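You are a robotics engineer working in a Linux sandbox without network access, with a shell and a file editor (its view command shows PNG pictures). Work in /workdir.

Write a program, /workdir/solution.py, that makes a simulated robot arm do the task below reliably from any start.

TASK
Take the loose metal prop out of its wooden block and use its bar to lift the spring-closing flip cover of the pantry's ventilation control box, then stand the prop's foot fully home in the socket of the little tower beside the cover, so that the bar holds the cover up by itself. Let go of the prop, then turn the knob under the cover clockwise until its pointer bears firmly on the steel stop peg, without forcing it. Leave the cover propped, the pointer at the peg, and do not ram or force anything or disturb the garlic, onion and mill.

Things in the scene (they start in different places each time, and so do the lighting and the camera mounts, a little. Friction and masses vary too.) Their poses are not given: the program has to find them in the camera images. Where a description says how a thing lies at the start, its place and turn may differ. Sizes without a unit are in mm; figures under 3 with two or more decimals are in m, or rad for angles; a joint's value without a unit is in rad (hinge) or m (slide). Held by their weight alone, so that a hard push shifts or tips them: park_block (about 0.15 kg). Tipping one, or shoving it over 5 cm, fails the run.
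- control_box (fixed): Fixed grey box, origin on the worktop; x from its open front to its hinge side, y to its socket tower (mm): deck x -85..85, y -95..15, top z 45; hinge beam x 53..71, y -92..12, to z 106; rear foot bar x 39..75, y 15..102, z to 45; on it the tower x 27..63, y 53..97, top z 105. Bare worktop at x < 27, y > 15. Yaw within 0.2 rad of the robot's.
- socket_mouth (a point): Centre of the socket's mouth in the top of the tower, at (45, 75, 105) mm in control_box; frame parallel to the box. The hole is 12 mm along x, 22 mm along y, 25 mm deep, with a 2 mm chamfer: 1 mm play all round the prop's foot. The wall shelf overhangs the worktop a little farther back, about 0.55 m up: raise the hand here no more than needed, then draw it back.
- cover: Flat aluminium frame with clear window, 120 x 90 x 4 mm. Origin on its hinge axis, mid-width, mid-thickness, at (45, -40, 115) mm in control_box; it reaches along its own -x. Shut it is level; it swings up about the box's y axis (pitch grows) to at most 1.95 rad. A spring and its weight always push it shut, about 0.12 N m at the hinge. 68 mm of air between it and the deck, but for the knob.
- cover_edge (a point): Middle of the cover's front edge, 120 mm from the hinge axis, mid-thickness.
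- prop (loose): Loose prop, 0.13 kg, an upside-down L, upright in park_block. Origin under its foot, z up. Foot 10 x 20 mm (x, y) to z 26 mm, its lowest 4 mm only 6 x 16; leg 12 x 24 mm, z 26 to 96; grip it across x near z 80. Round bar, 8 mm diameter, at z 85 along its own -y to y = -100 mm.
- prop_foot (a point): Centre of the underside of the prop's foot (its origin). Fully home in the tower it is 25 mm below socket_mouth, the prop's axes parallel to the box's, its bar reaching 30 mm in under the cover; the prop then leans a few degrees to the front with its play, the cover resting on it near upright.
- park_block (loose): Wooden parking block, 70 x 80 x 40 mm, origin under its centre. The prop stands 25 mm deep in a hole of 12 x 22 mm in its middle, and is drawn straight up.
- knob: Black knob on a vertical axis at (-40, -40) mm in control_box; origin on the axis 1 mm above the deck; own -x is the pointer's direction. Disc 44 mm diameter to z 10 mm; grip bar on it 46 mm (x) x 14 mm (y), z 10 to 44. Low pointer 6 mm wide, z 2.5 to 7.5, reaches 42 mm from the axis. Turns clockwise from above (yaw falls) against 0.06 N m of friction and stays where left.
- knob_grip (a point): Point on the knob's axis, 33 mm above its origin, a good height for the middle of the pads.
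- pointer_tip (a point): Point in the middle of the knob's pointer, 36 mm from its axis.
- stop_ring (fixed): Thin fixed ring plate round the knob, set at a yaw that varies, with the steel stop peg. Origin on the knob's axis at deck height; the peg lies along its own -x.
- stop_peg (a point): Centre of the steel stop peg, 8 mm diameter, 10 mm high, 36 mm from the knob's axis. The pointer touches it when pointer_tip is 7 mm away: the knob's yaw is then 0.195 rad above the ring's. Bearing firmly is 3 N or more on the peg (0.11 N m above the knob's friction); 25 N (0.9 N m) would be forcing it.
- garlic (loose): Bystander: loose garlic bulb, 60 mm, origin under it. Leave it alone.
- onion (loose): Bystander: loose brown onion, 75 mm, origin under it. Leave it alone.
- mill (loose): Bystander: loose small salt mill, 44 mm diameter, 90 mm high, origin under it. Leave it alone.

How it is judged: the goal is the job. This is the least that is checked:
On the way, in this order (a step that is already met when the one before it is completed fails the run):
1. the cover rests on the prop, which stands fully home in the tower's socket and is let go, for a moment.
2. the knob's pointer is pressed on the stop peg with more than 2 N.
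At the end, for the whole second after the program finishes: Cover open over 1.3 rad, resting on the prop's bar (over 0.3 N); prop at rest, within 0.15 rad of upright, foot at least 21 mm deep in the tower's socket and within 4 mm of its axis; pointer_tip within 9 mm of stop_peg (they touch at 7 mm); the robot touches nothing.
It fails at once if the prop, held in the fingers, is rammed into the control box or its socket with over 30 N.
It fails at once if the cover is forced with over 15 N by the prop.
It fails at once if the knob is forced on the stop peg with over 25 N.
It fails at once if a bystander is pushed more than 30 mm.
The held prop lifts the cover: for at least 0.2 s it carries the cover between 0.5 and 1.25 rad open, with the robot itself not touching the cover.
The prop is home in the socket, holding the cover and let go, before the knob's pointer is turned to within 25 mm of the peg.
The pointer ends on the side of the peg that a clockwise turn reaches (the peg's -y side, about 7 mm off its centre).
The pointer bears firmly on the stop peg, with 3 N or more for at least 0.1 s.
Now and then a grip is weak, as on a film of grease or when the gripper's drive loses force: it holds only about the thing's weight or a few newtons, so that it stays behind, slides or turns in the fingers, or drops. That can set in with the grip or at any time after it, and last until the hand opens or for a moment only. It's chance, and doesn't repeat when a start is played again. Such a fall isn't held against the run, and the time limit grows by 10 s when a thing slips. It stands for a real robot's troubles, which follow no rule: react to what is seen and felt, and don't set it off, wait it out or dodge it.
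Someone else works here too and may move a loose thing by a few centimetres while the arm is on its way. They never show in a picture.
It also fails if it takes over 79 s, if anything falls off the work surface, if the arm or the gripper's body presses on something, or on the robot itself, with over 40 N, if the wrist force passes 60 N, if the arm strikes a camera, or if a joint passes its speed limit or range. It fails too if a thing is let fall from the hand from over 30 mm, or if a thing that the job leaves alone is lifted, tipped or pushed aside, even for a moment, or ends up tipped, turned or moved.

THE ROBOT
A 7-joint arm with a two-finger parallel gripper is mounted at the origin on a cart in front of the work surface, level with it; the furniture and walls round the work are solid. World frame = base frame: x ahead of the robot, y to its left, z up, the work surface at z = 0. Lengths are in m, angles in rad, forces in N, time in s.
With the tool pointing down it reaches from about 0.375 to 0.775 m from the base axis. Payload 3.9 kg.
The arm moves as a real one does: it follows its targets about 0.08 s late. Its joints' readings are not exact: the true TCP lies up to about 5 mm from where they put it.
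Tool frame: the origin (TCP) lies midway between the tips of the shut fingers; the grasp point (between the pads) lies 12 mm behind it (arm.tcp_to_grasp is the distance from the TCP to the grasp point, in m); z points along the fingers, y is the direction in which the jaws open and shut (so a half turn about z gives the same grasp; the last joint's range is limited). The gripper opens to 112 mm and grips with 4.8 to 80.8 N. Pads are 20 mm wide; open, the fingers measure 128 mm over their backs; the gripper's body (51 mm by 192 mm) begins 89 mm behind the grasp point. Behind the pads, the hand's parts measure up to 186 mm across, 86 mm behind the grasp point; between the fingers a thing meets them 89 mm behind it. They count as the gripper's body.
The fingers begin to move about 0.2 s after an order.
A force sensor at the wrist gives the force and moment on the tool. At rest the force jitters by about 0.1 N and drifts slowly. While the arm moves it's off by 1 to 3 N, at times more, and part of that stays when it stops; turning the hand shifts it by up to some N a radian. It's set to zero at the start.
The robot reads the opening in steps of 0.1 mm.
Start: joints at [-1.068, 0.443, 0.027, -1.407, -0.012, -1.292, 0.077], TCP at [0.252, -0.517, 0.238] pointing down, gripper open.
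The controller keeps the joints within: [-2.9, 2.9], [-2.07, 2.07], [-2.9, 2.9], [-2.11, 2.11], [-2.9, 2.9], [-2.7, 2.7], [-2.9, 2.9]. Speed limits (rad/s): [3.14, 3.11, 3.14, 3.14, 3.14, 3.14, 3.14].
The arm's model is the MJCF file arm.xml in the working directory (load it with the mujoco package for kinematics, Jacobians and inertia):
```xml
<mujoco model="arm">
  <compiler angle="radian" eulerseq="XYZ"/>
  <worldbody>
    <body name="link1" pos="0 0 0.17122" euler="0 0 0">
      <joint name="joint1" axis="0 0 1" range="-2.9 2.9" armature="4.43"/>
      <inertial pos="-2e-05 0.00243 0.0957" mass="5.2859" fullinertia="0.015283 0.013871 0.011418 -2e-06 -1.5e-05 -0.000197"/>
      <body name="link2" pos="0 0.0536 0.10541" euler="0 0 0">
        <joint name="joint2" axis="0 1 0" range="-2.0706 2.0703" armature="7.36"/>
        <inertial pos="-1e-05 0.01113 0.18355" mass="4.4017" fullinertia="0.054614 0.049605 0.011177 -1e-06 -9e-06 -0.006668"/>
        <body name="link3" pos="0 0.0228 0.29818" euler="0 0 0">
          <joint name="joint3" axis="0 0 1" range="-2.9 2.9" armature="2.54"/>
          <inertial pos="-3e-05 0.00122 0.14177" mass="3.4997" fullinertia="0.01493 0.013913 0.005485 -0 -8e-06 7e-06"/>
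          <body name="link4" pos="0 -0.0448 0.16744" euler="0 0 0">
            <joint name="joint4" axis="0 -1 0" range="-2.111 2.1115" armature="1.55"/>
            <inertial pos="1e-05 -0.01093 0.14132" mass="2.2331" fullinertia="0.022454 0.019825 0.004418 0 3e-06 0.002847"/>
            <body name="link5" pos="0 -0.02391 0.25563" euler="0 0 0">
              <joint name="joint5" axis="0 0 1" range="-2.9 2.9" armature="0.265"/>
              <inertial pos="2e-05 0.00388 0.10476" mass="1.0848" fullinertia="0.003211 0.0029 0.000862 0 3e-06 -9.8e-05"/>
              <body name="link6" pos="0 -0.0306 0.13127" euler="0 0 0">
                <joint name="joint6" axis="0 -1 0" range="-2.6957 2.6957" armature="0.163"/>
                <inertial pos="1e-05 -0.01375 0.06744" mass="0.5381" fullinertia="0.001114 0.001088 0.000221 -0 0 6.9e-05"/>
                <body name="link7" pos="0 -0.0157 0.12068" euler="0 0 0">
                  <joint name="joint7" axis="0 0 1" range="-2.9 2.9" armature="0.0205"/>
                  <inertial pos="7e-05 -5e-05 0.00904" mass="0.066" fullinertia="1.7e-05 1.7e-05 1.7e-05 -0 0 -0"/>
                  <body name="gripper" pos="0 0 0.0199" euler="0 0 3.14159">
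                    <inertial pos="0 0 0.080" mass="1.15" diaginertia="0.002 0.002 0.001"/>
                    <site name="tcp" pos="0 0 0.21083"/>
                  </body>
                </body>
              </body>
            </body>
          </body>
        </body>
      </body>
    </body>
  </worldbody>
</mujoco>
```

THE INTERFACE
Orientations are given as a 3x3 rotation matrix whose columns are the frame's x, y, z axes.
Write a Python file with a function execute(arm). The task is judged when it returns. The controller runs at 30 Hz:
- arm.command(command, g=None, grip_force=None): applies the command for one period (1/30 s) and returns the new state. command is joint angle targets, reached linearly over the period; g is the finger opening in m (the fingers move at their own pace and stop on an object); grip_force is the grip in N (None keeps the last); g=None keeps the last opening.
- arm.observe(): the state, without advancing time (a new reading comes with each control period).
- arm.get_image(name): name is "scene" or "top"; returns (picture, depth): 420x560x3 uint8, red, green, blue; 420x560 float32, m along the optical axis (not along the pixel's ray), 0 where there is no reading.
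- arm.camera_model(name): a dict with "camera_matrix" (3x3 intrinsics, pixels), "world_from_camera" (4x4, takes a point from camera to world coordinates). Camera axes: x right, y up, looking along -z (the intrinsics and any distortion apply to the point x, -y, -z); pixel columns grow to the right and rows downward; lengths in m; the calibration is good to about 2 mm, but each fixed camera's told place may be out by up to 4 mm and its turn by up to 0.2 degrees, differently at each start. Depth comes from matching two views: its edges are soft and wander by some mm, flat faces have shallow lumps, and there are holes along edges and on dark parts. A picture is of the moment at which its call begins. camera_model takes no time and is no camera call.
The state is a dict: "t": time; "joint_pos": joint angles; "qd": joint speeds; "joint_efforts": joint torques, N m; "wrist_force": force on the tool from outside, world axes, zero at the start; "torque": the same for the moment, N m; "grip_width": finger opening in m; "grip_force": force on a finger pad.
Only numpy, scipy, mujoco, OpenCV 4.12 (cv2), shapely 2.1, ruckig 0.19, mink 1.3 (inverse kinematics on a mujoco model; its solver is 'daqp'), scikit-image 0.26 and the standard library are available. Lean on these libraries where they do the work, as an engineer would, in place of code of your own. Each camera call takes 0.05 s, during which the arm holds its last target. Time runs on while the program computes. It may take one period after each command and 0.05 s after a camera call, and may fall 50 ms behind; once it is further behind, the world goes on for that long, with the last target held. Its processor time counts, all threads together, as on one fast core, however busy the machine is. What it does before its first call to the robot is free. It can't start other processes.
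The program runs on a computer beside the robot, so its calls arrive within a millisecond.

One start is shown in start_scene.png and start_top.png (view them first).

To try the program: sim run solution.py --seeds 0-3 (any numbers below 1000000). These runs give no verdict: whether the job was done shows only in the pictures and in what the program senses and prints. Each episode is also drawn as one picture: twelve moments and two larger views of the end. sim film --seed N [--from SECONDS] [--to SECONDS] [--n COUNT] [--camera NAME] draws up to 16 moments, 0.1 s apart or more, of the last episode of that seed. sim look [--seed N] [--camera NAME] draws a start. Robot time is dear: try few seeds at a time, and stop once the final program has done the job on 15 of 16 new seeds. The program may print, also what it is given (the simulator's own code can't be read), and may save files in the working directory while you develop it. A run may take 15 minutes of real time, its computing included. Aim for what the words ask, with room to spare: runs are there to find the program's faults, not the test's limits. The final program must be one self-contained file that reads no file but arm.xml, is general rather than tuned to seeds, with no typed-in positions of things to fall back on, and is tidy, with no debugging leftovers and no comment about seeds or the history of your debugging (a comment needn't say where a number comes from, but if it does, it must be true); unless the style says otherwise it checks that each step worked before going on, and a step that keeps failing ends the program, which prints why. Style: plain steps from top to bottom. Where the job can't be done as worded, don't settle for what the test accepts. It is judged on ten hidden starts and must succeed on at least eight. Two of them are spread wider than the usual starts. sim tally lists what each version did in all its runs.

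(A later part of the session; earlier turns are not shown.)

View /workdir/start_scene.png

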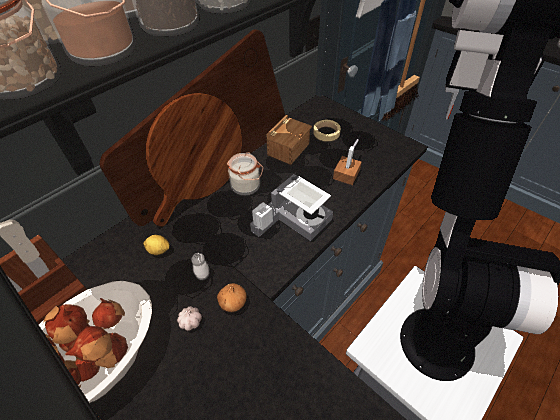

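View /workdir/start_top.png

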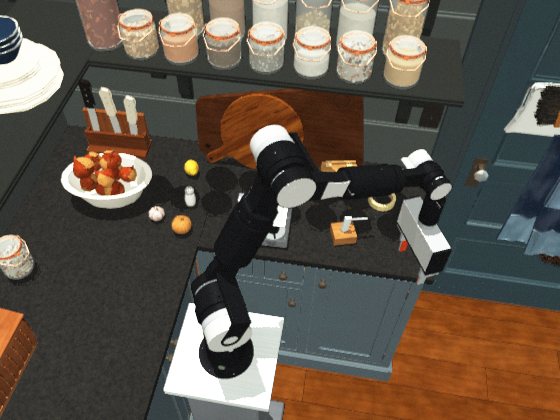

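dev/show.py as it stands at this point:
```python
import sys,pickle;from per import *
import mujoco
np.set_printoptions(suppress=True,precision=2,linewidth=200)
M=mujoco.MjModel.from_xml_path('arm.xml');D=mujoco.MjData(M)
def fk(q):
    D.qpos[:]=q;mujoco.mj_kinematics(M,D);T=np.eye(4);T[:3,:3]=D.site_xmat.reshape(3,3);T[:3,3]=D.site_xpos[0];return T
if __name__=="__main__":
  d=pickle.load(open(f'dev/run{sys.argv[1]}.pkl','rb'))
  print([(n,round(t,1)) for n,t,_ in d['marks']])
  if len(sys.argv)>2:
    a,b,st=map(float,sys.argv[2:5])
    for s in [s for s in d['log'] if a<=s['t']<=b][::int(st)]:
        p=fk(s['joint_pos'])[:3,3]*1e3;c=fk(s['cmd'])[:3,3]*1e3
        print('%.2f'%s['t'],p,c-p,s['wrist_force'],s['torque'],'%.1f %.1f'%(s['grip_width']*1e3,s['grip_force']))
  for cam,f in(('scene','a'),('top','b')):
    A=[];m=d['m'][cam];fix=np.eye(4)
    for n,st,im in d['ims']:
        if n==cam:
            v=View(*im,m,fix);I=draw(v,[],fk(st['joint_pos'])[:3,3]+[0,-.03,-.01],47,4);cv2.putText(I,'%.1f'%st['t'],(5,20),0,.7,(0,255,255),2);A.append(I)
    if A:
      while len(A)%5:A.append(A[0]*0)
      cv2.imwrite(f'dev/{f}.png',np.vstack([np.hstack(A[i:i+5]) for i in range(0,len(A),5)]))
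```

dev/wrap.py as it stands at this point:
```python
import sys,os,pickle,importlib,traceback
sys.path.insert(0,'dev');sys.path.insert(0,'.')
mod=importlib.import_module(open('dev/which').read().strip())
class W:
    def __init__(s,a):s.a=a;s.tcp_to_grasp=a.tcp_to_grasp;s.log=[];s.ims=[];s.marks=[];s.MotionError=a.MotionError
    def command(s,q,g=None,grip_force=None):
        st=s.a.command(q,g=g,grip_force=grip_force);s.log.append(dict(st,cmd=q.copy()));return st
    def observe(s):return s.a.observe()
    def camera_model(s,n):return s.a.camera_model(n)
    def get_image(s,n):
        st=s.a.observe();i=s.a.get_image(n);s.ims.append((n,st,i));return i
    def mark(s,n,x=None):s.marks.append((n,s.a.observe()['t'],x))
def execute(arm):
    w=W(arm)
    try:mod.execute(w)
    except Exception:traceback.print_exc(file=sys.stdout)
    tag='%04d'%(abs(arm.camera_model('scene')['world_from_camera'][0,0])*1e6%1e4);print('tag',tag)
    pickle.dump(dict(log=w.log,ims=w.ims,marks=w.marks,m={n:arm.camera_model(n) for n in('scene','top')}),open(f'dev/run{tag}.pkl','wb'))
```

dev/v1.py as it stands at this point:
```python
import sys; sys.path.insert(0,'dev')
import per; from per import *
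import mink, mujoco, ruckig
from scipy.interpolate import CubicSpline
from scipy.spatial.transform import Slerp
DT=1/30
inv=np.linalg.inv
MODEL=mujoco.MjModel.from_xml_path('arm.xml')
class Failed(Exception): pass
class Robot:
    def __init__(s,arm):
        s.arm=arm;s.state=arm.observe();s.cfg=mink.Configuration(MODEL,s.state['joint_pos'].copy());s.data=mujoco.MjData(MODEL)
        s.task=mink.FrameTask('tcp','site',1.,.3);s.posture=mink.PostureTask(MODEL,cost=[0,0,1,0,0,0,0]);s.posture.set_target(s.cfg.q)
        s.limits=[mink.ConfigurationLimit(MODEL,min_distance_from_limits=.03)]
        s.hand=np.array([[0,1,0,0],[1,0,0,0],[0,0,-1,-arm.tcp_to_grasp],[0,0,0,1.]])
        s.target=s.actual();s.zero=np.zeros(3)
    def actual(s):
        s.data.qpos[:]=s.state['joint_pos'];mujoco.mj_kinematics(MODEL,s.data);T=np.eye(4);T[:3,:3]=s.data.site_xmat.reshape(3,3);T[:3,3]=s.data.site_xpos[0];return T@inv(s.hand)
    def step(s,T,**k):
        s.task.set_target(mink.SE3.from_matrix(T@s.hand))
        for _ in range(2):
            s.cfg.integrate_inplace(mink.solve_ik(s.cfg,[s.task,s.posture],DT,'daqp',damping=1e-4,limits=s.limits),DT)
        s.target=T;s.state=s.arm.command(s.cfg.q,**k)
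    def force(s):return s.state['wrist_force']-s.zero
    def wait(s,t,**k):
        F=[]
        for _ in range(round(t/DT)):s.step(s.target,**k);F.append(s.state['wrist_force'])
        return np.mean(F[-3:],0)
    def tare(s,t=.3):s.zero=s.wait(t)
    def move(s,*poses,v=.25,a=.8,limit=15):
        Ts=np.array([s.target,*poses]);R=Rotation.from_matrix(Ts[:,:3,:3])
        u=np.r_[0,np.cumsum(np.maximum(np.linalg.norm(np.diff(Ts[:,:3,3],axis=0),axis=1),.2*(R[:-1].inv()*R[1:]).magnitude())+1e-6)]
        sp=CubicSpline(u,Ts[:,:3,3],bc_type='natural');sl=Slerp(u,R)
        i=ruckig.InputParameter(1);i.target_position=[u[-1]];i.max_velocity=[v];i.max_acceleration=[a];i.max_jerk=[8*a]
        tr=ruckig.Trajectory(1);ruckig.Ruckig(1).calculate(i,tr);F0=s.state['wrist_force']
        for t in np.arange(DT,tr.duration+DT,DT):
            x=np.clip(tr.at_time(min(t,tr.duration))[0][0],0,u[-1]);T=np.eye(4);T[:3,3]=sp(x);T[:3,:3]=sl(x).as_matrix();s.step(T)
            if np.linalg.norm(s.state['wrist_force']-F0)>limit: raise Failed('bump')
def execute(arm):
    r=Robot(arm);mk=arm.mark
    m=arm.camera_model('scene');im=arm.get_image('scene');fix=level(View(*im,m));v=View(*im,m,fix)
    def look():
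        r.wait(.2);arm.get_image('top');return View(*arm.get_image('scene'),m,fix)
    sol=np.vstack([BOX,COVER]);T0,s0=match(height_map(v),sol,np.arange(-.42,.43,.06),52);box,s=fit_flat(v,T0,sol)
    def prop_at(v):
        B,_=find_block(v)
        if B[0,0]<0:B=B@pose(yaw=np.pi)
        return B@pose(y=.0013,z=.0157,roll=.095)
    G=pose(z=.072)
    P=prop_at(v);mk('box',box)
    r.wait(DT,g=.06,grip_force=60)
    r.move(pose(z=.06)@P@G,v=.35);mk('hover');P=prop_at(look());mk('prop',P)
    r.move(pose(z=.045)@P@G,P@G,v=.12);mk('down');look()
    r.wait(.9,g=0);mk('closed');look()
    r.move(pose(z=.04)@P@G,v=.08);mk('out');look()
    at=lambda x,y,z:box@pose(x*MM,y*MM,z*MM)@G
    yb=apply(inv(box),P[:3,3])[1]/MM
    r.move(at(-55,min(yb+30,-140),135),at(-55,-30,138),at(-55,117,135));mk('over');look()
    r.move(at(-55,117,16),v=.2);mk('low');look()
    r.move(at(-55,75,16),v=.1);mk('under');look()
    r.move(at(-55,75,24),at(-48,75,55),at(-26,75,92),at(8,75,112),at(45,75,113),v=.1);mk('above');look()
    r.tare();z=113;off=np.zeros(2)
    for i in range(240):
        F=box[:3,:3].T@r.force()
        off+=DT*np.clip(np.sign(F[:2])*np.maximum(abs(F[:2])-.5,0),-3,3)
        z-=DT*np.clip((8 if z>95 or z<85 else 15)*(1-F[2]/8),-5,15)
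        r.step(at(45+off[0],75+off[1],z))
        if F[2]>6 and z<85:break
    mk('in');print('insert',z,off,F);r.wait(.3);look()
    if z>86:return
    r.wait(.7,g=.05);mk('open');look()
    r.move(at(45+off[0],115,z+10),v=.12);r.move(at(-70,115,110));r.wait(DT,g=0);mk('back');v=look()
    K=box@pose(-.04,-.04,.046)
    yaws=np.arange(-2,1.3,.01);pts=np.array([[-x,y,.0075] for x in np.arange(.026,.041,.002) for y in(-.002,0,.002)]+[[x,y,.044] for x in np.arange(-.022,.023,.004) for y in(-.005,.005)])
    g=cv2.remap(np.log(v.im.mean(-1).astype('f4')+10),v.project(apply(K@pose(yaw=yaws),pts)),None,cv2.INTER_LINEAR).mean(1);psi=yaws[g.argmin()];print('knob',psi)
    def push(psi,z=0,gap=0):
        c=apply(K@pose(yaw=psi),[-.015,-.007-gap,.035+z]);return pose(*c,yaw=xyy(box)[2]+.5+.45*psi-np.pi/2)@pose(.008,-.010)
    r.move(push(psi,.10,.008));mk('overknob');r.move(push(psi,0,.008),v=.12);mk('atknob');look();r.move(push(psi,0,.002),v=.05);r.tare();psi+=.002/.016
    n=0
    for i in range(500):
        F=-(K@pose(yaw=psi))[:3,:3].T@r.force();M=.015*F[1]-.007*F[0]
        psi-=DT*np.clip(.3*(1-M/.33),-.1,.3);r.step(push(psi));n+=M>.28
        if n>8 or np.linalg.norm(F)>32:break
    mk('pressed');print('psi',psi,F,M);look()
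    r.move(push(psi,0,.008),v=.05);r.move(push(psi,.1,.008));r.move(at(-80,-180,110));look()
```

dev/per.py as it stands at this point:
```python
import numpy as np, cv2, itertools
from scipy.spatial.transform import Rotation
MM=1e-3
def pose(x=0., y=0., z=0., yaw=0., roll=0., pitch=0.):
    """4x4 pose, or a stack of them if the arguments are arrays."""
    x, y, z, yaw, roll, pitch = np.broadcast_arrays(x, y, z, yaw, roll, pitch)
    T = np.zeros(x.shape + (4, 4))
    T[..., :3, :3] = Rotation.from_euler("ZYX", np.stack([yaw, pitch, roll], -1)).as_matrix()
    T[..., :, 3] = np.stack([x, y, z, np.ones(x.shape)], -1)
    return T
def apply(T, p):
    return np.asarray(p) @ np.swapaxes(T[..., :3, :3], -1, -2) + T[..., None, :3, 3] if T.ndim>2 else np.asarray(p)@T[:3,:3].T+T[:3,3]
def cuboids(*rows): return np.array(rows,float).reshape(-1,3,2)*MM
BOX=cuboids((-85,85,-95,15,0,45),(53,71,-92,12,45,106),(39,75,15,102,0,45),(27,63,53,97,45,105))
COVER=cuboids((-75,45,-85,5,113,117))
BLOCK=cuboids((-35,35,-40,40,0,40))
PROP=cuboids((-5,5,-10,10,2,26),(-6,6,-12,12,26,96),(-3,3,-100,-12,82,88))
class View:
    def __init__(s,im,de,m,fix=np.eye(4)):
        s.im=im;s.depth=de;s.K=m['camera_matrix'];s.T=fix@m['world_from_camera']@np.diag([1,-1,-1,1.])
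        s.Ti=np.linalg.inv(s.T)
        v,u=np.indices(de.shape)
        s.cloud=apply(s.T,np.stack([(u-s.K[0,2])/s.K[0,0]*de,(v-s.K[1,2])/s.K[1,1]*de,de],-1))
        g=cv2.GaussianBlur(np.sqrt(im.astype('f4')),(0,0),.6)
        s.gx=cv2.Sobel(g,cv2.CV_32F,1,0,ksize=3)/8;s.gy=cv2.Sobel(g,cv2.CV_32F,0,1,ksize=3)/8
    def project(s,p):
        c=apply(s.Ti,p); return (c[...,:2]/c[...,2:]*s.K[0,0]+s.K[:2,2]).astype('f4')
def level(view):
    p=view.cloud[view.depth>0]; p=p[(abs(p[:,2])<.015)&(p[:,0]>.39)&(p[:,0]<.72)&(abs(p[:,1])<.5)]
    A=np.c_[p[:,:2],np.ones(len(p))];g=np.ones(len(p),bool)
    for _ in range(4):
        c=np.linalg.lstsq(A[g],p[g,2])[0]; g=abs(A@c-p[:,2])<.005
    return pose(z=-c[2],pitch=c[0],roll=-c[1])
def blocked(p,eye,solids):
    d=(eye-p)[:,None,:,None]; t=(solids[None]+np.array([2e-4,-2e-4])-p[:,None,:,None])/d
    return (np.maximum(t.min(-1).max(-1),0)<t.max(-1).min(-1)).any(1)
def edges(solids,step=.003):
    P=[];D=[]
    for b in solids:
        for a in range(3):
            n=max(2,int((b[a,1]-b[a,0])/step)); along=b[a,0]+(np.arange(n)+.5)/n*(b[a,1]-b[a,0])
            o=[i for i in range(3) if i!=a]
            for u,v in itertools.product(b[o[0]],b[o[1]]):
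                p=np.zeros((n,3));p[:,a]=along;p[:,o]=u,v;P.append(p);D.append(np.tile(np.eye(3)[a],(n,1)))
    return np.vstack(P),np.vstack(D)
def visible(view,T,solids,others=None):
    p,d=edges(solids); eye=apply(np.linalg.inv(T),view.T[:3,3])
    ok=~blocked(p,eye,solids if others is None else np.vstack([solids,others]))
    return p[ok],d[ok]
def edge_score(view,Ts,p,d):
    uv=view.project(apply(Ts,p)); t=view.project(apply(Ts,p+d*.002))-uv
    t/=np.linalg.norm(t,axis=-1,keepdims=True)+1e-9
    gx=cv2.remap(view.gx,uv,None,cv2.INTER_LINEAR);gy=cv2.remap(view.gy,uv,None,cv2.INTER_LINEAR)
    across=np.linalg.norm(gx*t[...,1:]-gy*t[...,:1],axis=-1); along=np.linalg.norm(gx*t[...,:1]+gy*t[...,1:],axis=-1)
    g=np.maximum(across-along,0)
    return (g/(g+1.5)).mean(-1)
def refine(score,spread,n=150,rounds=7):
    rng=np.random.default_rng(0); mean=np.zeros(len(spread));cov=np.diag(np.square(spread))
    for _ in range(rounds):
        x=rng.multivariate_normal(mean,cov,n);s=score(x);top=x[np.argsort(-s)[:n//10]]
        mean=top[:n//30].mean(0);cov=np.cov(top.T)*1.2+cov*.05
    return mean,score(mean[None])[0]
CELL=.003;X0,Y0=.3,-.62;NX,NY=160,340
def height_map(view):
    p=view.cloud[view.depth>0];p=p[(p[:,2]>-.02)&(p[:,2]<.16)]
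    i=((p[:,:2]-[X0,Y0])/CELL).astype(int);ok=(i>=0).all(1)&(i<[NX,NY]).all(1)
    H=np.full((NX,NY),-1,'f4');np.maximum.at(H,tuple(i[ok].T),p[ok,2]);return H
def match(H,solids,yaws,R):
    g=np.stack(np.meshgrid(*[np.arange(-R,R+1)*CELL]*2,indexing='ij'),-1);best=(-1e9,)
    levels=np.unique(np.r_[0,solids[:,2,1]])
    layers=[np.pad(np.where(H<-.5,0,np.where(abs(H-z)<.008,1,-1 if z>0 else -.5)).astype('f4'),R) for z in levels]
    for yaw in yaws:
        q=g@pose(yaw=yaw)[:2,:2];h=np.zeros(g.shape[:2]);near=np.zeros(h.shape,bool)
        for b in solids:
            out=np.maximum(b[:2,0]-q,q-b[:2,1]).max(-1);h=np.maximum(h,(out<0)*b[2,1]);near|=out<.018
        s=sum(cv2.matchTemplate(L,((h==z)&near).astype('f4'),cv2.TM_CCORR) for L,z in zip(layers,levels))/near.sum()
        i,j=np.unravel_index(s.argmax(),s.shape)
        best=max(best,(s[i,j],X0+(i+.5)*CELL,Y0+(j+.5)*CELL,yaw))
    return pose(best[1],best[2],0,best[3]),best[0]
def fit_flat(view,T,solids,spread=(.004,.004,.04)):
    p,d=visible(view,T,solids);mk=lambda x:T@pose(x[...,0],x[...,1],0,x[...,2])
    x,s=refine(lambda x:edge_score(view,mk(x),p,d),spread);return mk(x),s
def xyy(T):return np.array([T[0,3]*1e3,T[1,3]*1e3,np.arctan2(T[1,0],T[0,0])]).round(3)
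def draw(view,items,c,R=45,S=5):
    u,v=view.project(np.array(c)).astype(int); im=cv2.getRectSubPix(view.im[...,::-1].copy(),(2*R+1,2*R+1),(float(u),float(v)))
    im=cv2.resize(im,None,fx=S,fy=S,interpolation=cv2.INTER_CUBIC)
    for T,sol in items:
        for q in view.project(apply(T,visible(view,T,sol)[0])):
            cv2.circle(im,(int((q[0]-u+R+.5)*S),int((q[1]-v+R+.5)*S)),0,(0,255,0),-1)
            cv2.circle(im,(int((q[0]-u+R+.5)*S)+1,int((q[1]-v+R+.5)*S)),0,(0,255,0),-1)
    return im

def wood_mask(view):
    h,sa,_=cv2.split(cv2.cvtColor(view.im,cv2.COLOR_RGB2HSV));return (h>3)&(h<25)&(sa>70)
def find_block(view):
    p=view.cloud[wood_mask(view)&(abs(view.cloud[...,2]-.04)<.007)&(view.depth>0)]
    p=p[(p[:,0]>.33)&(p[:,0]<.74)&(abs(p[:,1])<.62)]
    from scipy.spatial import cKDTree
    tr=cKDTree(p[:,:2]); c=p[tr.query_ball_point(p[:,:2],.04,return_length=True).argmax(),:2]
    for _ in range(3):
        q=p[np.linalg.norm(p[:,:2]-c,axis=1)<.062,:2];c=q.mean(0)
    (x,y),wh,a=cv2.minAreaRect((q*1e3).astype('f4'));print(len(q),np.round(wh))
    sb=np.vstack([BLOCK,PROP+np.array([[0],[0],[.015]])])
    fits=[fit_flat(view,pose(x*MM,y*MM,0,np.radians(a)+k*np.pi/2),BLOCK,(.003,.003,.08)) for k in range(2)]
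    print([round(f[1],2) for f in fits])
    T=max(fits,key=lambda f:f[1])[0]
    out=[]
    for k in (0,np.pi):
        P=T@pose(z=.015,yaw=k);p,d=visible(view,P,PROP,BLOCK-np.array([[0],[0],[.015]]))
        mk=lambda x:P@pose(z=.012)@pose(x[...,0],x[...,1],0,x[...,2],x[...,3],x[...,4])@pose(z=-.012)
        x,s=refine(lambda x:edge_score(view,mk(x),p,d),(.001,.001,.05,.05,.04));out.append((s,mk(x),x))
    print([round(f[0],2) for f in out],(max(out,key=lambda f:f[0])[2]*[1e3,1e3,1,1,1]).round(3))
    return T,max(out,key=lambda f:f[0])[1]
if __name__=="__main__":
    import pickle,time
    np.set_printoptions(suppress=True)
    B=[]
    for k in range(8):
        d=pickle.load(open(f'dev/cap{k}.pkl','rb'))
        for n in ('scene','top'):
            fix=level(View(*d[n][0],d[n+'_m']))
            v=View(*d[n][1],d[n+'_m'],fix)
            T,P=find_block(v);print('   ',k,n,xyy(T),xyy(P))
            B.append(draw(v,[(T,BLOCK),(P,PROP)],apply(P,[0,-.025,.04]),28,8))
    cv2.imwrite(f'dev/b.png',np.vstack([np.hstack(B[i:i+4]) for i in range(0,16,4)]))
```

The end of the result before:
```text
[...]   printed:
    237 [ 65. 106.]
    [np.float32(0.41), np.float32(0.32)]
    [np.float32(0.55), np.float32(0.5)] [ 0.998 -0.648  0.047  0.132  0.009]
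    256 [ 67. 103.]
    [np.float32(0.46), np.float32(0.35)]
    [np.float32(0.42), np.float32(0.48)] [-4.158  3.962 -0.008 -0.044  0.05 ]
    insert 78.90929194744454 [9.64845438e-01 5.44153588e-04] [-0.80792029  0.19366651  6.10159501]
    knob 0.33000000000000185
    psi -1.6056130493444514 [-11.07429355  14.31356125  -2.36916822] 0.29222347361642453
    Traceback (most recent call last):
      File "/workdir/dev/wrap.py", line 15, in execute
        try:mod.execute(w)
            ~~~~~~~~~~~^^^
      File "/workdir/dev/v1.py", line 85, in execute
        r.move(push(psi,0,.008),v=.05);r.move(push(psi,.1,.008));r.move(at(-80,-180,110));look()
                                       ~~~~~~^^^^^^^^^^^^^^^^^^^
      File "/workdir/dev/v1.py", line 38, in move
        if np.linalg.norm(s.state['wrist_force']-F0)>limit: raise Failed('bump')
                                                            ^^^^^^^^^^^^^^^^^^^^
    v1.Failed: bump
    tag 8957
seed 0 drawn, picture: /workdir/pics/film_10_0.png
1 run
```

```bash
cd /workdir; python dev/show.py 8957 14.5 36 5
```

View /workdir/dev/a.png

View /workdir/pics/film_10_0.png

```text
[('box', 0.5), ('hover', 2.8), ('prop', 3.2), ('down', 4.0), ('closed', 5.2), ('out', 6.2), ('over', 8.8), ('low', 10.1), ('under', 11.1), ('above', 13.3), ('in', 18.0), ('open', 19.3), ('back', 21.2), ('overknob', 22.7), ('atknob', 23.8), ('pressed', 34.0)]
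14.50 [569.35  20.   169.72] [-0.16  0.27 -0.89] [-6.02 -7.85 -1.06] [-0.24  0.46 -0.02] 11.8 59.4
14.67 [569.24  20.01 168.22] [-0.05  0.27 -0.66] [-6.07 -8.13 -1.14] [-0.23  0.47 -0.02] 11.8 59.4
14.83 [569.2   20.02 166.85] [-0.    0.25 -0.58] [-6.32 -8.02 -1.3 ] [-0.23  0.47 -0.02] 11.8 59.4
15.00 [569.17  20.04 165.52] [ 0.03  0.24 -0.54] [-6.28 -8.06 -1.29] [-0.24  0.5  -0.02] 11.8 59.4
15.17 [569.16  20.05 164.21] [ 0.04  0.22 -0.5 ] [-6.53 -7.89 -1.04] [-0.23  0.5  -0.02] 11.8 59.4
15.33 [569.17  20.07 162.95] [ 0.03  0.2  -0.51] [-6.32 -7.96 -1.19] [-0.23  0.5  -0.02] 11.8 59.4
15.50 [569.16  20.09 161.66] [ 0.03  0.18 -0.5 ] [-6.28 -8.2  -1.08] [-0.24  0.52 -0.03] 11.8 59.4
15.67 [569.34  19.97 160.89] [-0.15  0.31 -0.72] [-6.94 -7.28  3.91] [-0.03  0.76 -0.03] 11.8 59.4
15.83 [569.65  19.96 160.45] [-0.49  0.32 -0.72] [-5.46 -8.23 -0.52] [-0.3   0.36 -0.03] 11.8 59.4
16.00 [569.62  19.99 158.89] [-0.37  0.28 -0.41] [-4.94 -8.05 -0.71] [-0.3   0.15 -0.02] 11.8 59.4
16.17 [569.64  20.   157.71] [-0.23  0.23 -0.44] [-4.85 -8.19 -0.7 ] [-0.31  0.09 -0.03] 11.8 59.4
16.33 [569.68  20.02 156.55] [-0.09  0.19 -0.49] [-4.93 -8.2  -0.55] [-0.32  0.09 -0.03] 11.8 59.4
16.50 [569.73  20.04 155.32] [-0.01  0.14 -0.86] [-4.9  -8.07 -0.66] [-0.32  0.12 -0.03] 11.8 59.4
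16.67 [569.78  20.07 153.15] [ 0.07  0.08 -0.93] [-5.06 -7.97 -0.57] [-0.3   0.14 -0.04] 11.8 59.4
16.83 [569.84  20.11 150.84] [ 0.13  0.02 -0.87] [-5.1  -8.01 -0.81] [-0.31  0.17 -0.04] 11.8 59.4
17.00 [569.9   20.15 148.57] [ 0.2  -0.05 -0.87] [-5.31 -8.36 -0.63] [-0.31  0.23 -0.05] 11.8 59.4
17.17 [569.95  20.06 146.34] [ 0.19  0.04 -0.8 ] [-5.7  -7.5  -0.35] [-0.13  0.32 -0.06] 11.8 59.4
17.33 [569.98  20.09 144.52] [ 0.17  0.   -0.37] [-5.81 -7.61 -0.78] [-0.15  0.35 -0.06] 11.8 59.4
17.50 [570.01  20.11 143.4 ] [ 0.14 -0.01 -0.47] [-6.14 -7.86 -0.74] [-0.17  0.4  -0.06] 11.8 59.4
17.67 [570.03  20.13 142.17] [ 0.12 -0.04 -0.51] [-6.41 -7.84 -0.84] [-0.18  0.43 -0.07] 11.8 59.4
17.83 [570.05  20.15 140.9 ] [ 0.1  -0.05 -0.47] [-6.4  -7.49 -0.83] [-0.19  0.45 -0.06] 11.8 59.4
18.00 [570.13  20.16 140.05] [ 0.01 -0.06 -0.64] [-7.29 -7.26  5.46] [-0.12  0.75 -0.08] 11.8 59.4
18.17 [570.18  20.13 140.06] [-0.04 -0.03 -0.65] [-7.81 -6.17  5.47] [ 0.15  0.92 -0.08] 11.8 59.4
18.33 [570.18  20.13 140.05] [-0.04 -0.03 -0.64] [-7.75 -6.42  5.41] [ 0.15  0.91 -0.07] 11.8 59.4
18.50 [570.18  20.13 140.05] [-0.04 -0.03 -0.64] [-7.88 -6.45  5.52] [ 0.14  0.91 -0.09] 11.8 59.4
18.77 [570.18  20.13 140.06] [-0.04 -0.03 -0.65] [-7.93 -6.3   5.41] [ 0.14  0.92 -0.08] 11.8 59.4
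18.93 [570.94  19.9  139.84] [-0.79  0.2  -0.43] [-4.57 -8.23 -0.27] [-0.27  0.17  0.08] 23.3 0.0
19.10 [570.82  19.88 139.48] [-0.68  0.21 -0.07] [-4.43 -8.35 -0.01] [-0.28  0.15  0.08] 43.8 0.0
19.27 [570.74  19.87 139.15] [-0.6   0.23  0.26] [-4.54 -8.21 -0.05] [-0.29  0.15  0.1 ] 49.8 0.0
19.43 [570.74  19.87 139.14] [-0.6   0.23  0.26] [-4.53 -8.12  0.14] [-0.29  0.16  0.09] 50.0 0.0
19.70 [570.74  19.87 139.15] [-0.41  1.25  0.52] [-4.44 -8.2  -0.24] [-0.28  0.16  0.09] 50.0 0.0
19.87 [570.54  25.56 139.33] [2.34 9.33 3.84] [-5.45 -9.71 -0.93] [-0.35  0.2   0.08] 50.0 0.0
20.03 [574.44  45.18 144.84] [1.83 8.05 2.99] [-4.65 -8.23 -0.16] [-0.27  0.16  0.09] 50.0 0.0
20.20 [577.37  59.41 148.81] [0.05 0.01 0.59] [-4.43 -7.68  0.34] [-0.21  0.15  0.09] 50.0 0.0
20.37 [577.32  60.18 149.11] [-2.34 -0.3   0.76] [-4.75 -8.6   0.06] [-0.3   0.17  0.1 ] 50.0 0.0
20.53 [565.77  60.32 147.54] [-10.68   3.24   6.  ] [-3.81 -8.64 -0.47] [-0.3   0.08  0.09] 50.0 0.0
20.70 [534.31  66.03 153.55] [-16.85   4.5    6.95] [-3.6  -8.3  -0.86] [-0.28  0.11  0.09] 50.0 0.0
20.87 [495.04  73.61 162.34] [-13.56   3.57   4.82] [-4.94 -8.19 -0.08] [-0.27  0.22  0.08] 50.0 0.0
21.03 [469.08  78.85 168.45] [-4.35  1.44  1.8 ] [-5.76 -7.97  0.07] [-0.27  0.24  0.09] 50.0 0.0
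21.20 [463.42  80.34 169.98] [-0.03  0.19  0.52] [-4.75 -8.04  0.27] [-0.27  0.17  0.09] 50.0 0.0
21.37 [463.52  80.37 169.76] [-0.12  0.17  0.74] [-4.62 -8.07  0.13] [-0.27  0.16  0.09] 50.0 0.0
21.63 [463.35  80.4  170.26] [-0.18 -2.38  0.22] [-4.33 -8.23 -0.11] [-0.29  0.13  0.09] 22.0 0.0
21.80 [461.9   72.09 170.28] [ -0.56 -14.54   0.1 ] [-4.6  -6.69  0.1 ] [-0.18  0.16  0.09] 2.7 0.0
21.97 [459.23  39.93 170.24] [ -1.36 -21.12  -0.07] [-5.8  -6.32  0.42] [-0.2   0.18  0.08] 0.4 0.0
22.13 [455.77  -2.03 170.24] [ -1.61 -20.67  -0.3 ] [-5.67 -6.67  0.03] [-0.22  0.2   0.08] 0.4 0.0
22.30 [452.28 -43.74 170.1 ] [ -1.82 -20.32  -0.38] [-5.3  -4.62 -0.26] [-0.18  0.18  0.06] 0.4 0.0
22.47 [446.96 -81.88 170.1 ] [  0.67 -13.73  -0.55] [-6.7  -4.91 -0.12] [-0.23  0.21  0.06] 0.4 0.0
22.63 [ 445.47 -102.04  171.41] [ 1.25 -3.81 -1.91] [-6.58 -5.17  0.2 ] [-0.23  0.22  0.07] 0.4 0.0
22.80 [ 446.68 -104.98  170.62] [ 0.02 -1.03 -2.18] [-5.64 -3.64 -0.04] [-0.13  0.19  0.07] 0.4 0.0
22.97 [ 449.66 -105.34  164.62] [ -2.96  -0.67 -10.62] [-5.91 -4.19  1.  ] [-0.16  0.14  0.06] 0.4 0.0
23.13 [ 448.03 -105.34  143.32] [-1.33 -0.67 -9.32] [-5.86 -3.64  0.15] [-0.14  0.23  0.06] 0.4 0.0
23.30 [ 447.9  -105.13  122.89] [-1.2  -0.87 -8.89] [-5.84 -3.83  0.52] [-0.13  0.2   0.07] 0.4 0.0
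23.47 [ 447.91 -104.84  102.83] [-1.21 -1.16 -8.83] [-6.02 -4.48 -0.  ] [-0.13  0.2   0.06] 0.4 0.0
23.63 [ 447.86 -104.55   82.83] [-1.16 -1.46 -7.76] [-5.5  -3.46 -0.3 ] [-0.12  0.21  0.06] 0.4 0.0
23.80 [ 446.5  -105.22   69.36] [ 0.2  -0.79  0.14] [-5.68 -3.67 -0.87] [-0.12  0.21  0.06] 0.4 0.0
23.97 [ 446.69 -105.65   68.77] [ 0.01 -0.36  0.73] [-5.8  -3.84 -0.09] [-0.14  0.18  0.05] 0.4 0.0
24.23 [ 446.57 -105.85   68.74] [-0.02  0.87  0.76] [-5.49 -3.84  0.07] [-0.13  0.17  0.07] 0.4 0.0
24.40 [ 444.46 -104.17   67.44] [1.37 4.   2.06] [-5.98 -4.01 -0.33] [-0.14  0.2   0.06] 0.4 0.0
24.57 [ 444.71 -101.52   68.16] [1.11 1.44 1.34] [-6.12 -4.88 -0.65] [-0.4   0.26  0.06] 0.4 0.5
24.73 [ 445.16 -101.15   68.89] [0.66 1.07 0.61] [-6.84 -7.48 -2.5 ] [-0.93  0.34  0.05] 0.4 1.6
24.90 [ 445.34 -100.44   69.03] [1.48 1.   0.47] [-7.92 -8.87 -2.35] [-1.2   0.62  0.07] 0.4 2.1
25.07 [445.43 -99.74  69.03] [0.63 1.06 0.47] [-9.58 -9.74  0.11] [-1.36  1.01  0.08] 0.4 2.5
25.23 [445.09 -99.02  69.18] [0.26 1.12 0.32] [-8.18 -9.56 -2.04] [-1.26  0.75  0.07] 0.4 2.3
25.40 [444.31 -98.08  69.24] [0.38 0.98 0.26] [-7.54 -8.23 -2.76] [-1.1   0.58  0.05] 0.4 2.0
25.57 [443.7  -97.1   69.27] [0.35 0.85 0.23] [-7.8  -8.46 -3.49] [-1.12  0.67  0.06] 0.4 2.1
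25.73 [443.17 -96.15  69.33] [0.27 0.76 0.17] [-8.56 -7.97 -2.73] [-1.11  0.72  0.06] 0.4 2.1
25.90 [442.68 -95.22  69.4 ] [0.19 0.73 0.1 ] [-8.42 -7.77 -3.4 ] [-1.1   0.78  0.06] 0.4 2.1
26.07 [442.21 -94.28  69.44] [0.13 0.72 0.06] [-8.5  -7.8  -2.94] [-1.06  0.79  0.06] 0.4 2.1
26.23 [441.76 -93.34  69.48] [0.09 0.72 0.02] [-8.62 -7.62 -3.52] [-1.02  0.84  0.06] 0.4 2.1
26.40 [441.37 -92.38  69.51] [ 0.04  0.72 -0.01] [-8.64 -7.53 -3.31] [-1.01  0.87  0.07] 0.4 2.1
26.57 [440.98 -91.42  69.51] [ 0.03  0.74 -0.01] [-8.82 -7.21 -3.43] [-0.96  0.9   0.05] 0.4 2.1
26.73 [440.62 -90.44  69.51] [ 0.02  0.74 -0.01] [-8.98 -7.   -3.49] [-0.94  0.93  0.05] 0.4 2.1
26.90 [440.31 -89.45  69.51] [ 0.02  0.75 -0.01] [-9.19 -6.68 -3.53] [-0.9   0.95  0.06] 0.4 2.1
27.07 [440.01 -88.2   69.49] [0.05 0.5  0.01] [-8.75 -6.24 -3.42] [-0.87  0.97  0.05] 0.4 2.1
27.23 [439.79 -87.13  69.49] [0.06 0.44 0.01] [-9.05 -5.73 -3.42] [-0.81  1.01  0.06] 0.4 2.1
27.40 [439.6  -86.09  69.49] [0.07 0.42 0.01] [-9.   -5.69 -3.09] [-0.78  1.02  0.06] 0.4 2.1
27.57 [439.46 -85.07  69.49] [0.08 0.42 0.01] [-9.24 -5.31 -2.97] [-0.74  1.06  0.06] 0.4 2.1
27.73 [439.35 -84.04  69.48] [0.1  0.41 0.02] [-9.39 -5.15 -3.19] [-0.7   1.08  0.06] 0.4 2.1
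27.90 [439.28 -83.02  69.48] [0.13 0.4  0.02] [-9.36 -5.04 -3.09] [-0.65  1.11  0.06] 0.4 2.1
28.07 [439.28 -82.01  69.48] [0.14 0.4  0.02] [-9.39 -4.7  -2.62] [-0.61  1.12  0.05] 0.4 2.1
28.23 [439.3  -80.99  69.48] [0.17 0.39 0.02] [-9.77 -4.3  -3.08] [-0.57  1.16  0.06] 0.4 2.1
28.40 [439.35 -79.99  69.48] [0.21 0.38 0.02] [-9.7  -4.01 -2.52] [-0.51  1.2   0.06] 0.4 2.1
28.57 [439.45 -78.99  69.47] [0.25 0.36 0.03] [-9.56 -3.96 -2.8 ] [-0.47  1.22  0.06] 0.4 2.1
28.73 [439.58 -77.99  69.47] [0.3  0.33 0.03] [-9.76 -3.1  -2.67] [-0.4   1.23  0.05] 0.4 2.2
28.90 [439.75 -77.    69.46] [0.35 0.3  0.04] [-9.88 -3.22 -2.52] [-0.36  1.26  0.07] 0.4 2.2
29.07 [439.93 -76.04  69.47] [0.43 0.27 0.03] [-9.41 -3.09 -2.46] [-0.34  1.2   0.07] 0.4 2.1
29.23 [440.1  -75.13  69.47] [0.56 0.29 0.03] [-9.13 -3.17 -3.  ] [-0.34  1.14  0.06] 0.4 2.0
29.40 [440.27 -74.25  69.47] [0.74 0.3  0.03] [-8.75 -3.03 -2.78] [-0.37  1.03  0.04] 0.4 1.9
29.57 [440.45 -73.38  69.48] [0.94 0.31 0.02] [-8.08 -3.16 -3.07] [-0.43  0.91  0.04] 0.4 1.8
29.73 [440.62 -72.52  69.49] [1.18 0.31 0.01] [-7.1  -3.32 -3.12] [-0.53  0.76  0.02] 0.4 1.6
29.90 [441.36 -71.63  69.75] [ 0.9   0.24 -0.25] [-9.07 -1.55 -3.97] [-0.18  1.21  0.06] 0.4 2.1
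30.07 [442.29 -70.71  70.08] [ 0.45  0.12 -0.58] [-9.85 -0.87 -3.54] [0.05 1.41 0.08] 0.4 2.3
30.23 [443.02 -69.88  70.32] [ 0.23  0.06 -0.82] [-9.9  -0.35 -3.97] [0.11 1.41 0.08] 0.4 2.4
30.40 [443.24 -69.29  70.4 ] [ 0.55  0.2  -0.9 ] [-11.72  -2.97  -4.81] [-0.49  1.91  0.05] 0.4 3.9
30.57 [443.19 -68.91  70.42] [ 1.09  0.43 -0.92] [-12.91  -5.51  -5.83] [-0.99  2.16  0.02] 0.4 4.8
30.73 [443.15 -68.59  70.55] [ 1.58  0.63 -1.05] [-13.7   -7.12  -9.2 ] [-1.48  2.34 -0.01] 0.4 5.4
30.90 [443.11 -68.32  70.6 ] [ 2.04  0.8  -1.1 ] [-14.04  -9.01 -10.58] [-1.87  2.49 -0.02] 0.4 6.0
31.07 [443.08 -68.07  70.47] [ 2.45  0.93 -0.97] [-15.5  -10.16  -7.18] [-2.1   2.77 -0.05] 0.4 7.0
31.23 [443.05 -67.85  70.44] [ 2.82  1.04 -0.94] [-15.93 -10.8   -6.76] [-2.32  2.93 -0.05] 0.4 7.5
31.40 [443.01 -67.66  70.42] [ 3.17  1.14 -0.92] [-16.97 -11.86  -6.16] [-2.49  3.09 -0.05] 0.4 8.0
31.57 [443.   -67.5   70.41] [ 3.46  1.22 -0.91] [-17.69 -12.77  -5.22] [-2.69  3.24 -0.06] 0.4 8.6
31.73 [442.99 -67.36  70.39] [ 3.73  1.3  -0.89] [-18.18 -13.21  -4.51] [-2.85  3.39 -0.06] 0.4 9.0
31.90 [442.97 -67.21  70.37] [ 3.99  1.35 -0.87] [-18.87 -13.84  -4.52] [-2.95  3.5  -0.07] 0.4 9.4
32.07 [442.96 -67.1   70.36] [ 4.21  1.41 -0.86] [-19.26 -14.23  -3.75] [-3.06  3.61 -0.08] 0.4 9.8
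32.23 [442.95 -67.    70.35] [ 4.41  1.46 -0.85] [-19.82 -14.71  -3.35] [-3.16  3.72 -0.08] 0.4 10.1
32.40 [442.94 -66.9   70.35] [ 4.6   1.5  -0.85] [-20.3  -14.92  -2.78] [-3.25  3.81 -0.09] 0.4 10.4
32.57 [442.93 -66.82  70.34] [ 4.77  1.53 -0.84] [-20.76 -15.43  -2.34] [-3.33  3.91 -0.08] 0.4 10.7
32.73 [442.91 -66.72  70.32] [ 4.94  1.54 -0.82] [-21.04 -15.66  -2.17] [-3.34  3.97 -0.09] 0.4 10.8
32.90 [442.91 -66.65  70.31] [ 5.08  1.57 -0.81] [-21.51 -15.81  -1.69] [-3.41  4.04 -0.08] 0.4 11.1
33.07 [442.9  -66.59  70.31] [ 5.2   1.59 -0.81] [-21.75 -16.03  -1.43] [-3.46  4.11 -0.09] 0.4 11.2
33.23 [442.89 -66.6   70.31] [ 5.34  1.68 -0.81] [-21.7  -14.84  -1.17] [-3.19  4.13 -0.07] 0.4 11.1
33.40 [442.88 -66.55  70.31] [ 5.48  1.71 -0.81] [-22.02 -14.73  -1.06] [-3.2   4.19 -0.08] 0.4 11.2
33.57 [442.88 -66.49  70.3 ] [ 5.6   1.74 -0.8 ] [-22.26 -14.83  -0.83] [-3.21  4.25 -0.07] 0.4 11.4
33.73 [442.88 -66.44  70.3 ] [ 5.71  1.76 -0.8 ] [-22.61 -14.8   -0.59] [-3.21  4.3  -0.08] 0.4 11.5
33.90 [442.87 -66.41  70.3 ] [ 5.82  1.79 -0.8 ] [-22.68 -15.1   -0.26] [-3.23  4.35 -0.08] 0.4 11.7
34.07 [442.86 -66.37  70.29] [ 5.88  1.78 -0.79] [-23.14 -15.11  -0.23] [-3.24  4.4  -0.09] 0.4 11.8
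34.33 [442.86 -66.37  70.29] [ 5.84  1.79 -0.79] [-22.97 -14.96  -0.15] [-3.24  4.4  -0.08] 0.4 11.8
34.50 [442.75 -66.25  70.23] [ 0.79  2.82 -0.73] [-20.56 -17.28   1.79] [-3.7  3.9 -0.1] 0.4 11.2
34.67 [442.04 -65.54  69.89] [-1.1   2.68 -0.39] [-11.29 -16.61   0.99] [-3.66  1.79 -0.17] 0.4 6.6
34.83 [442.07 -65.39  70.19] [-1.13  2.54  4.17] [-11.23 -16.31  -6.63] [-3.52  2.   -0.14] 0.4 6.7
```

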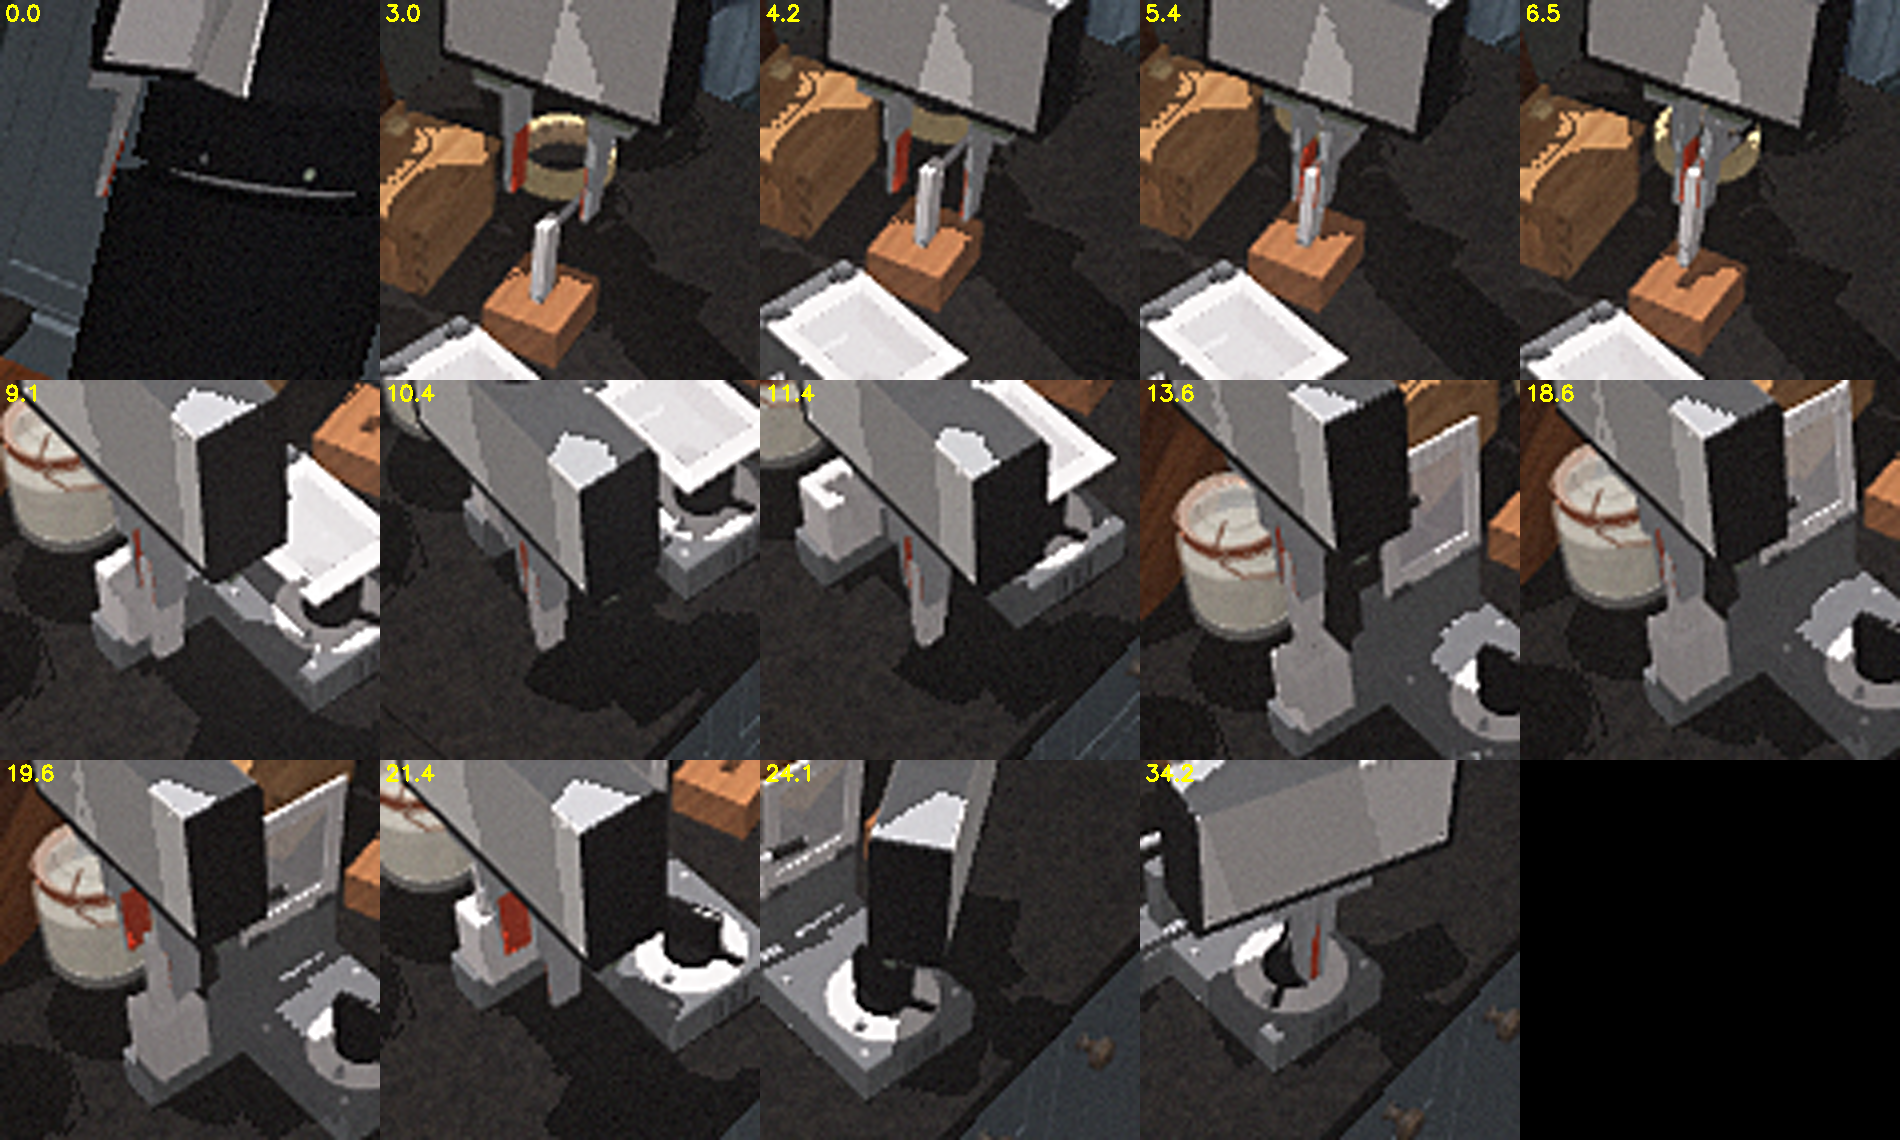

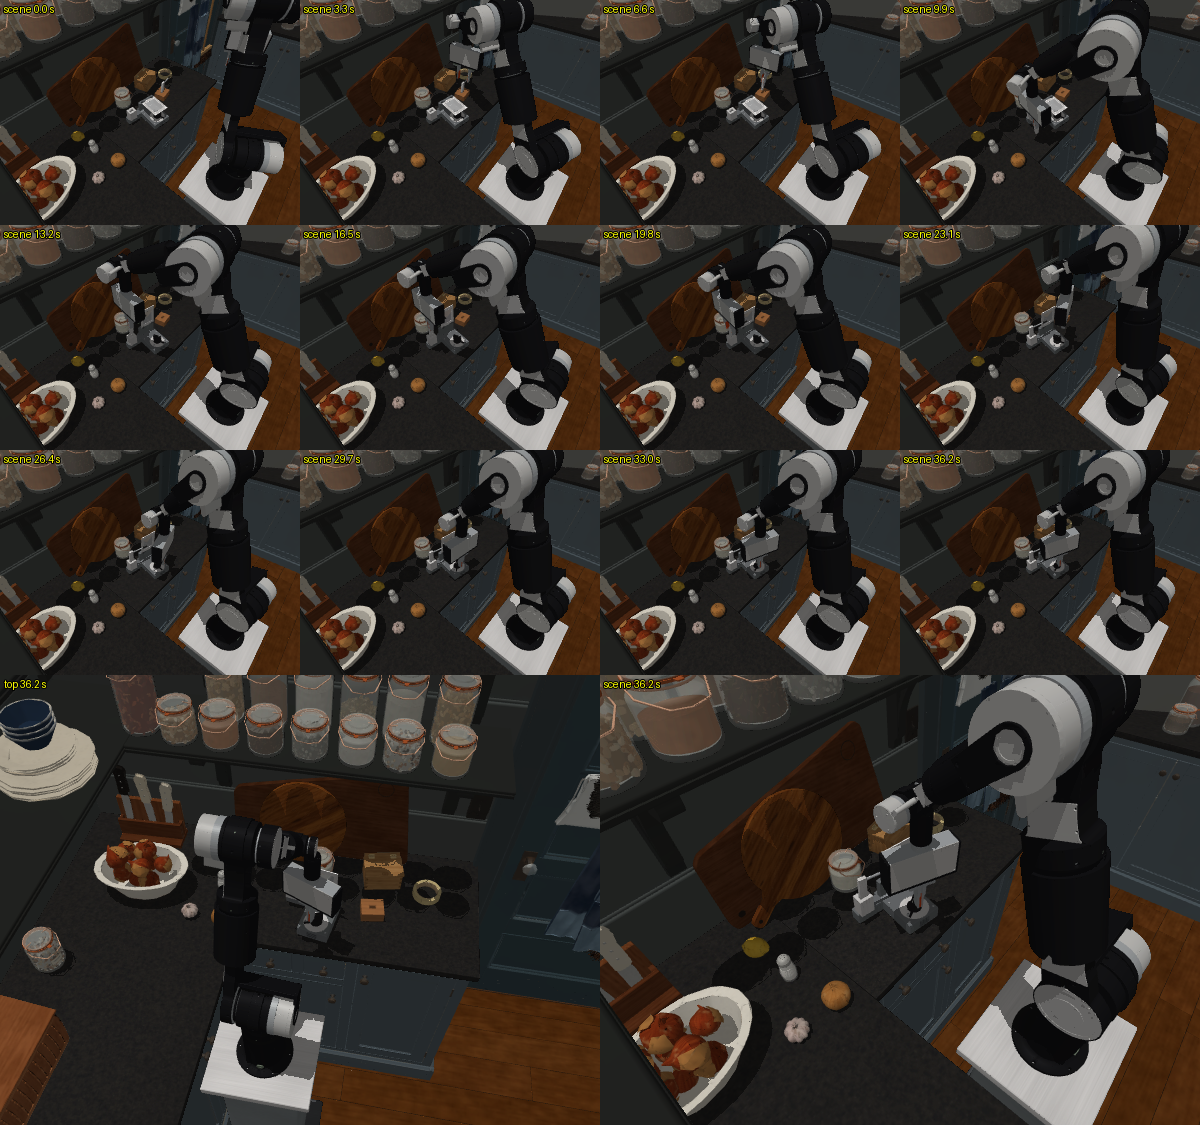

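```bash
cd /workdir; sed -i "s/    if z>86:return/    return/; s/range(240)/range(170)/" dev/v1.py; sed -i 's/print(len(q),np.round(wh))/pass/; /^    print(\[round/d' dev/per.py; sim run dev/wrap.py --seeds 1-8
```

```text
seed 1: ran (21.5 s, 0.62 s of it while the program computed)
  peaks (forces smoothed over 0.04 s; joint_speed as a share of its limit): {'wrist_N': 9.85, 'joint_speed': 0.46}
  printed:
    insert 102.66467624245819 [-2.36667462 -0.0360421 ] [ 0.6302908  -0.07155406  7.42582246]
    tag 1343
seed 2: ran (21.74 s, 0.56 s of it while the program computed)
  peaks (forces smoothed over 0.04 s; joint_speed as a share of its limit): {'wrist_N': 9.31, 'joint_speed': 0.43}
  printed:
    insert 102.41925745212467 [-1.42490206  0.32057179] [-1.87790652e-04  1.68108892e-02  7.83780902e+00]
    tag 0809
seed 3: ran (21.27 s, 0.59 s of it while the program computed)
  peaks (forces smoothed over 0.04 s; joint_speed as a share of its limit): {'wrist_N': 11.76, 'joint_speed': 0.44}
  printed:
    insert 97.49190340205345 [-2.40824475  0.10676566] [-1.39262159 -0.3064932  13.14631305]
    tag 3817
seed 4: ran (19.47 s, 0.52 s of it while the program computed)
  peaks (forces smoothed over 0.04 s; joint_speed as a share of its limit): {'wrist_N': 6.16, 'joint_speed': 0.45}
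  printed:
    insert 77.46110270758147 [ 0.58444512 -0.11490624] [-0.82266513 -0.36757459  6.37060992]
    tag 4635
seed 5: ran (21.74 s, 0.59 s of it while the program computed)
  peaks (forces smoothed over 0.04 s; joint_speed as a share of its limit): {'wrist_N': 10.44, 'joint_speed': 0.46}
  printed:
    insert 104.06213798253744 [-1.84950028 -4.1133298 ] [-1.55397476 -1.25404755  9.53718684]
    tag 5423
seed 6: ran (20.05 s, 0.47 s of it while the program computed)
  peaks (forces smoothed over 0.04 s; joint_speed as a share of its limit): {'wrist_N': 8.82, 'joint_speed': 0.49}
  printed:
    insert 77.55907793232325 [-0.50572291  0.02254909] [-1.6336753   0.55186063  6.10622644]
    tag 9390
seed 7: ran (19.99 s, 0.61 s of it while the program computed)
  peaks (forces smoothed over 0.04 s; joint_speed as a share of its limit): {'wrist_N': 6.2, 'joint_speed': 0.47}
  printed:
    insert 79.9911585359985 [0.74195541 0.01278924] [-1.14681366  0.8836773   6.34317244]
    tag 5911
seed 8: stopped at 6.81 s: the arm or the gripper's body pressed on something with over 40 N (arm wrist1 on shelf_1_c1) (6.81 s, 0.57 s of it while the program computed)
  peaks (forces smoothed over 0.04 s; joint_speed as a share of its limit): {'wrist_N': 6.73, 'joint_speed': 0.41}
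seed 1 drawn, picture: /workdir/pics/film_18_1.png
seed 2 drawn, picture: /workdir/pics/film_18_2.png
seed 3 drawn, picture: /workdir/pics/film_18_3.png
seed 4 drawn, picture: /workdir/pics/film_18_4.png
seed 5 drawn, picture: /workdir/pics/film_18_5.png
seed 6 drawn, picture: /workdir/pics/film_18_6.png
seed 7 drawn, picture: /workdir/pics/film_18_7.png
seed 8 drawn, picture: /workdir/pics/film_18_8.png
8 run
```

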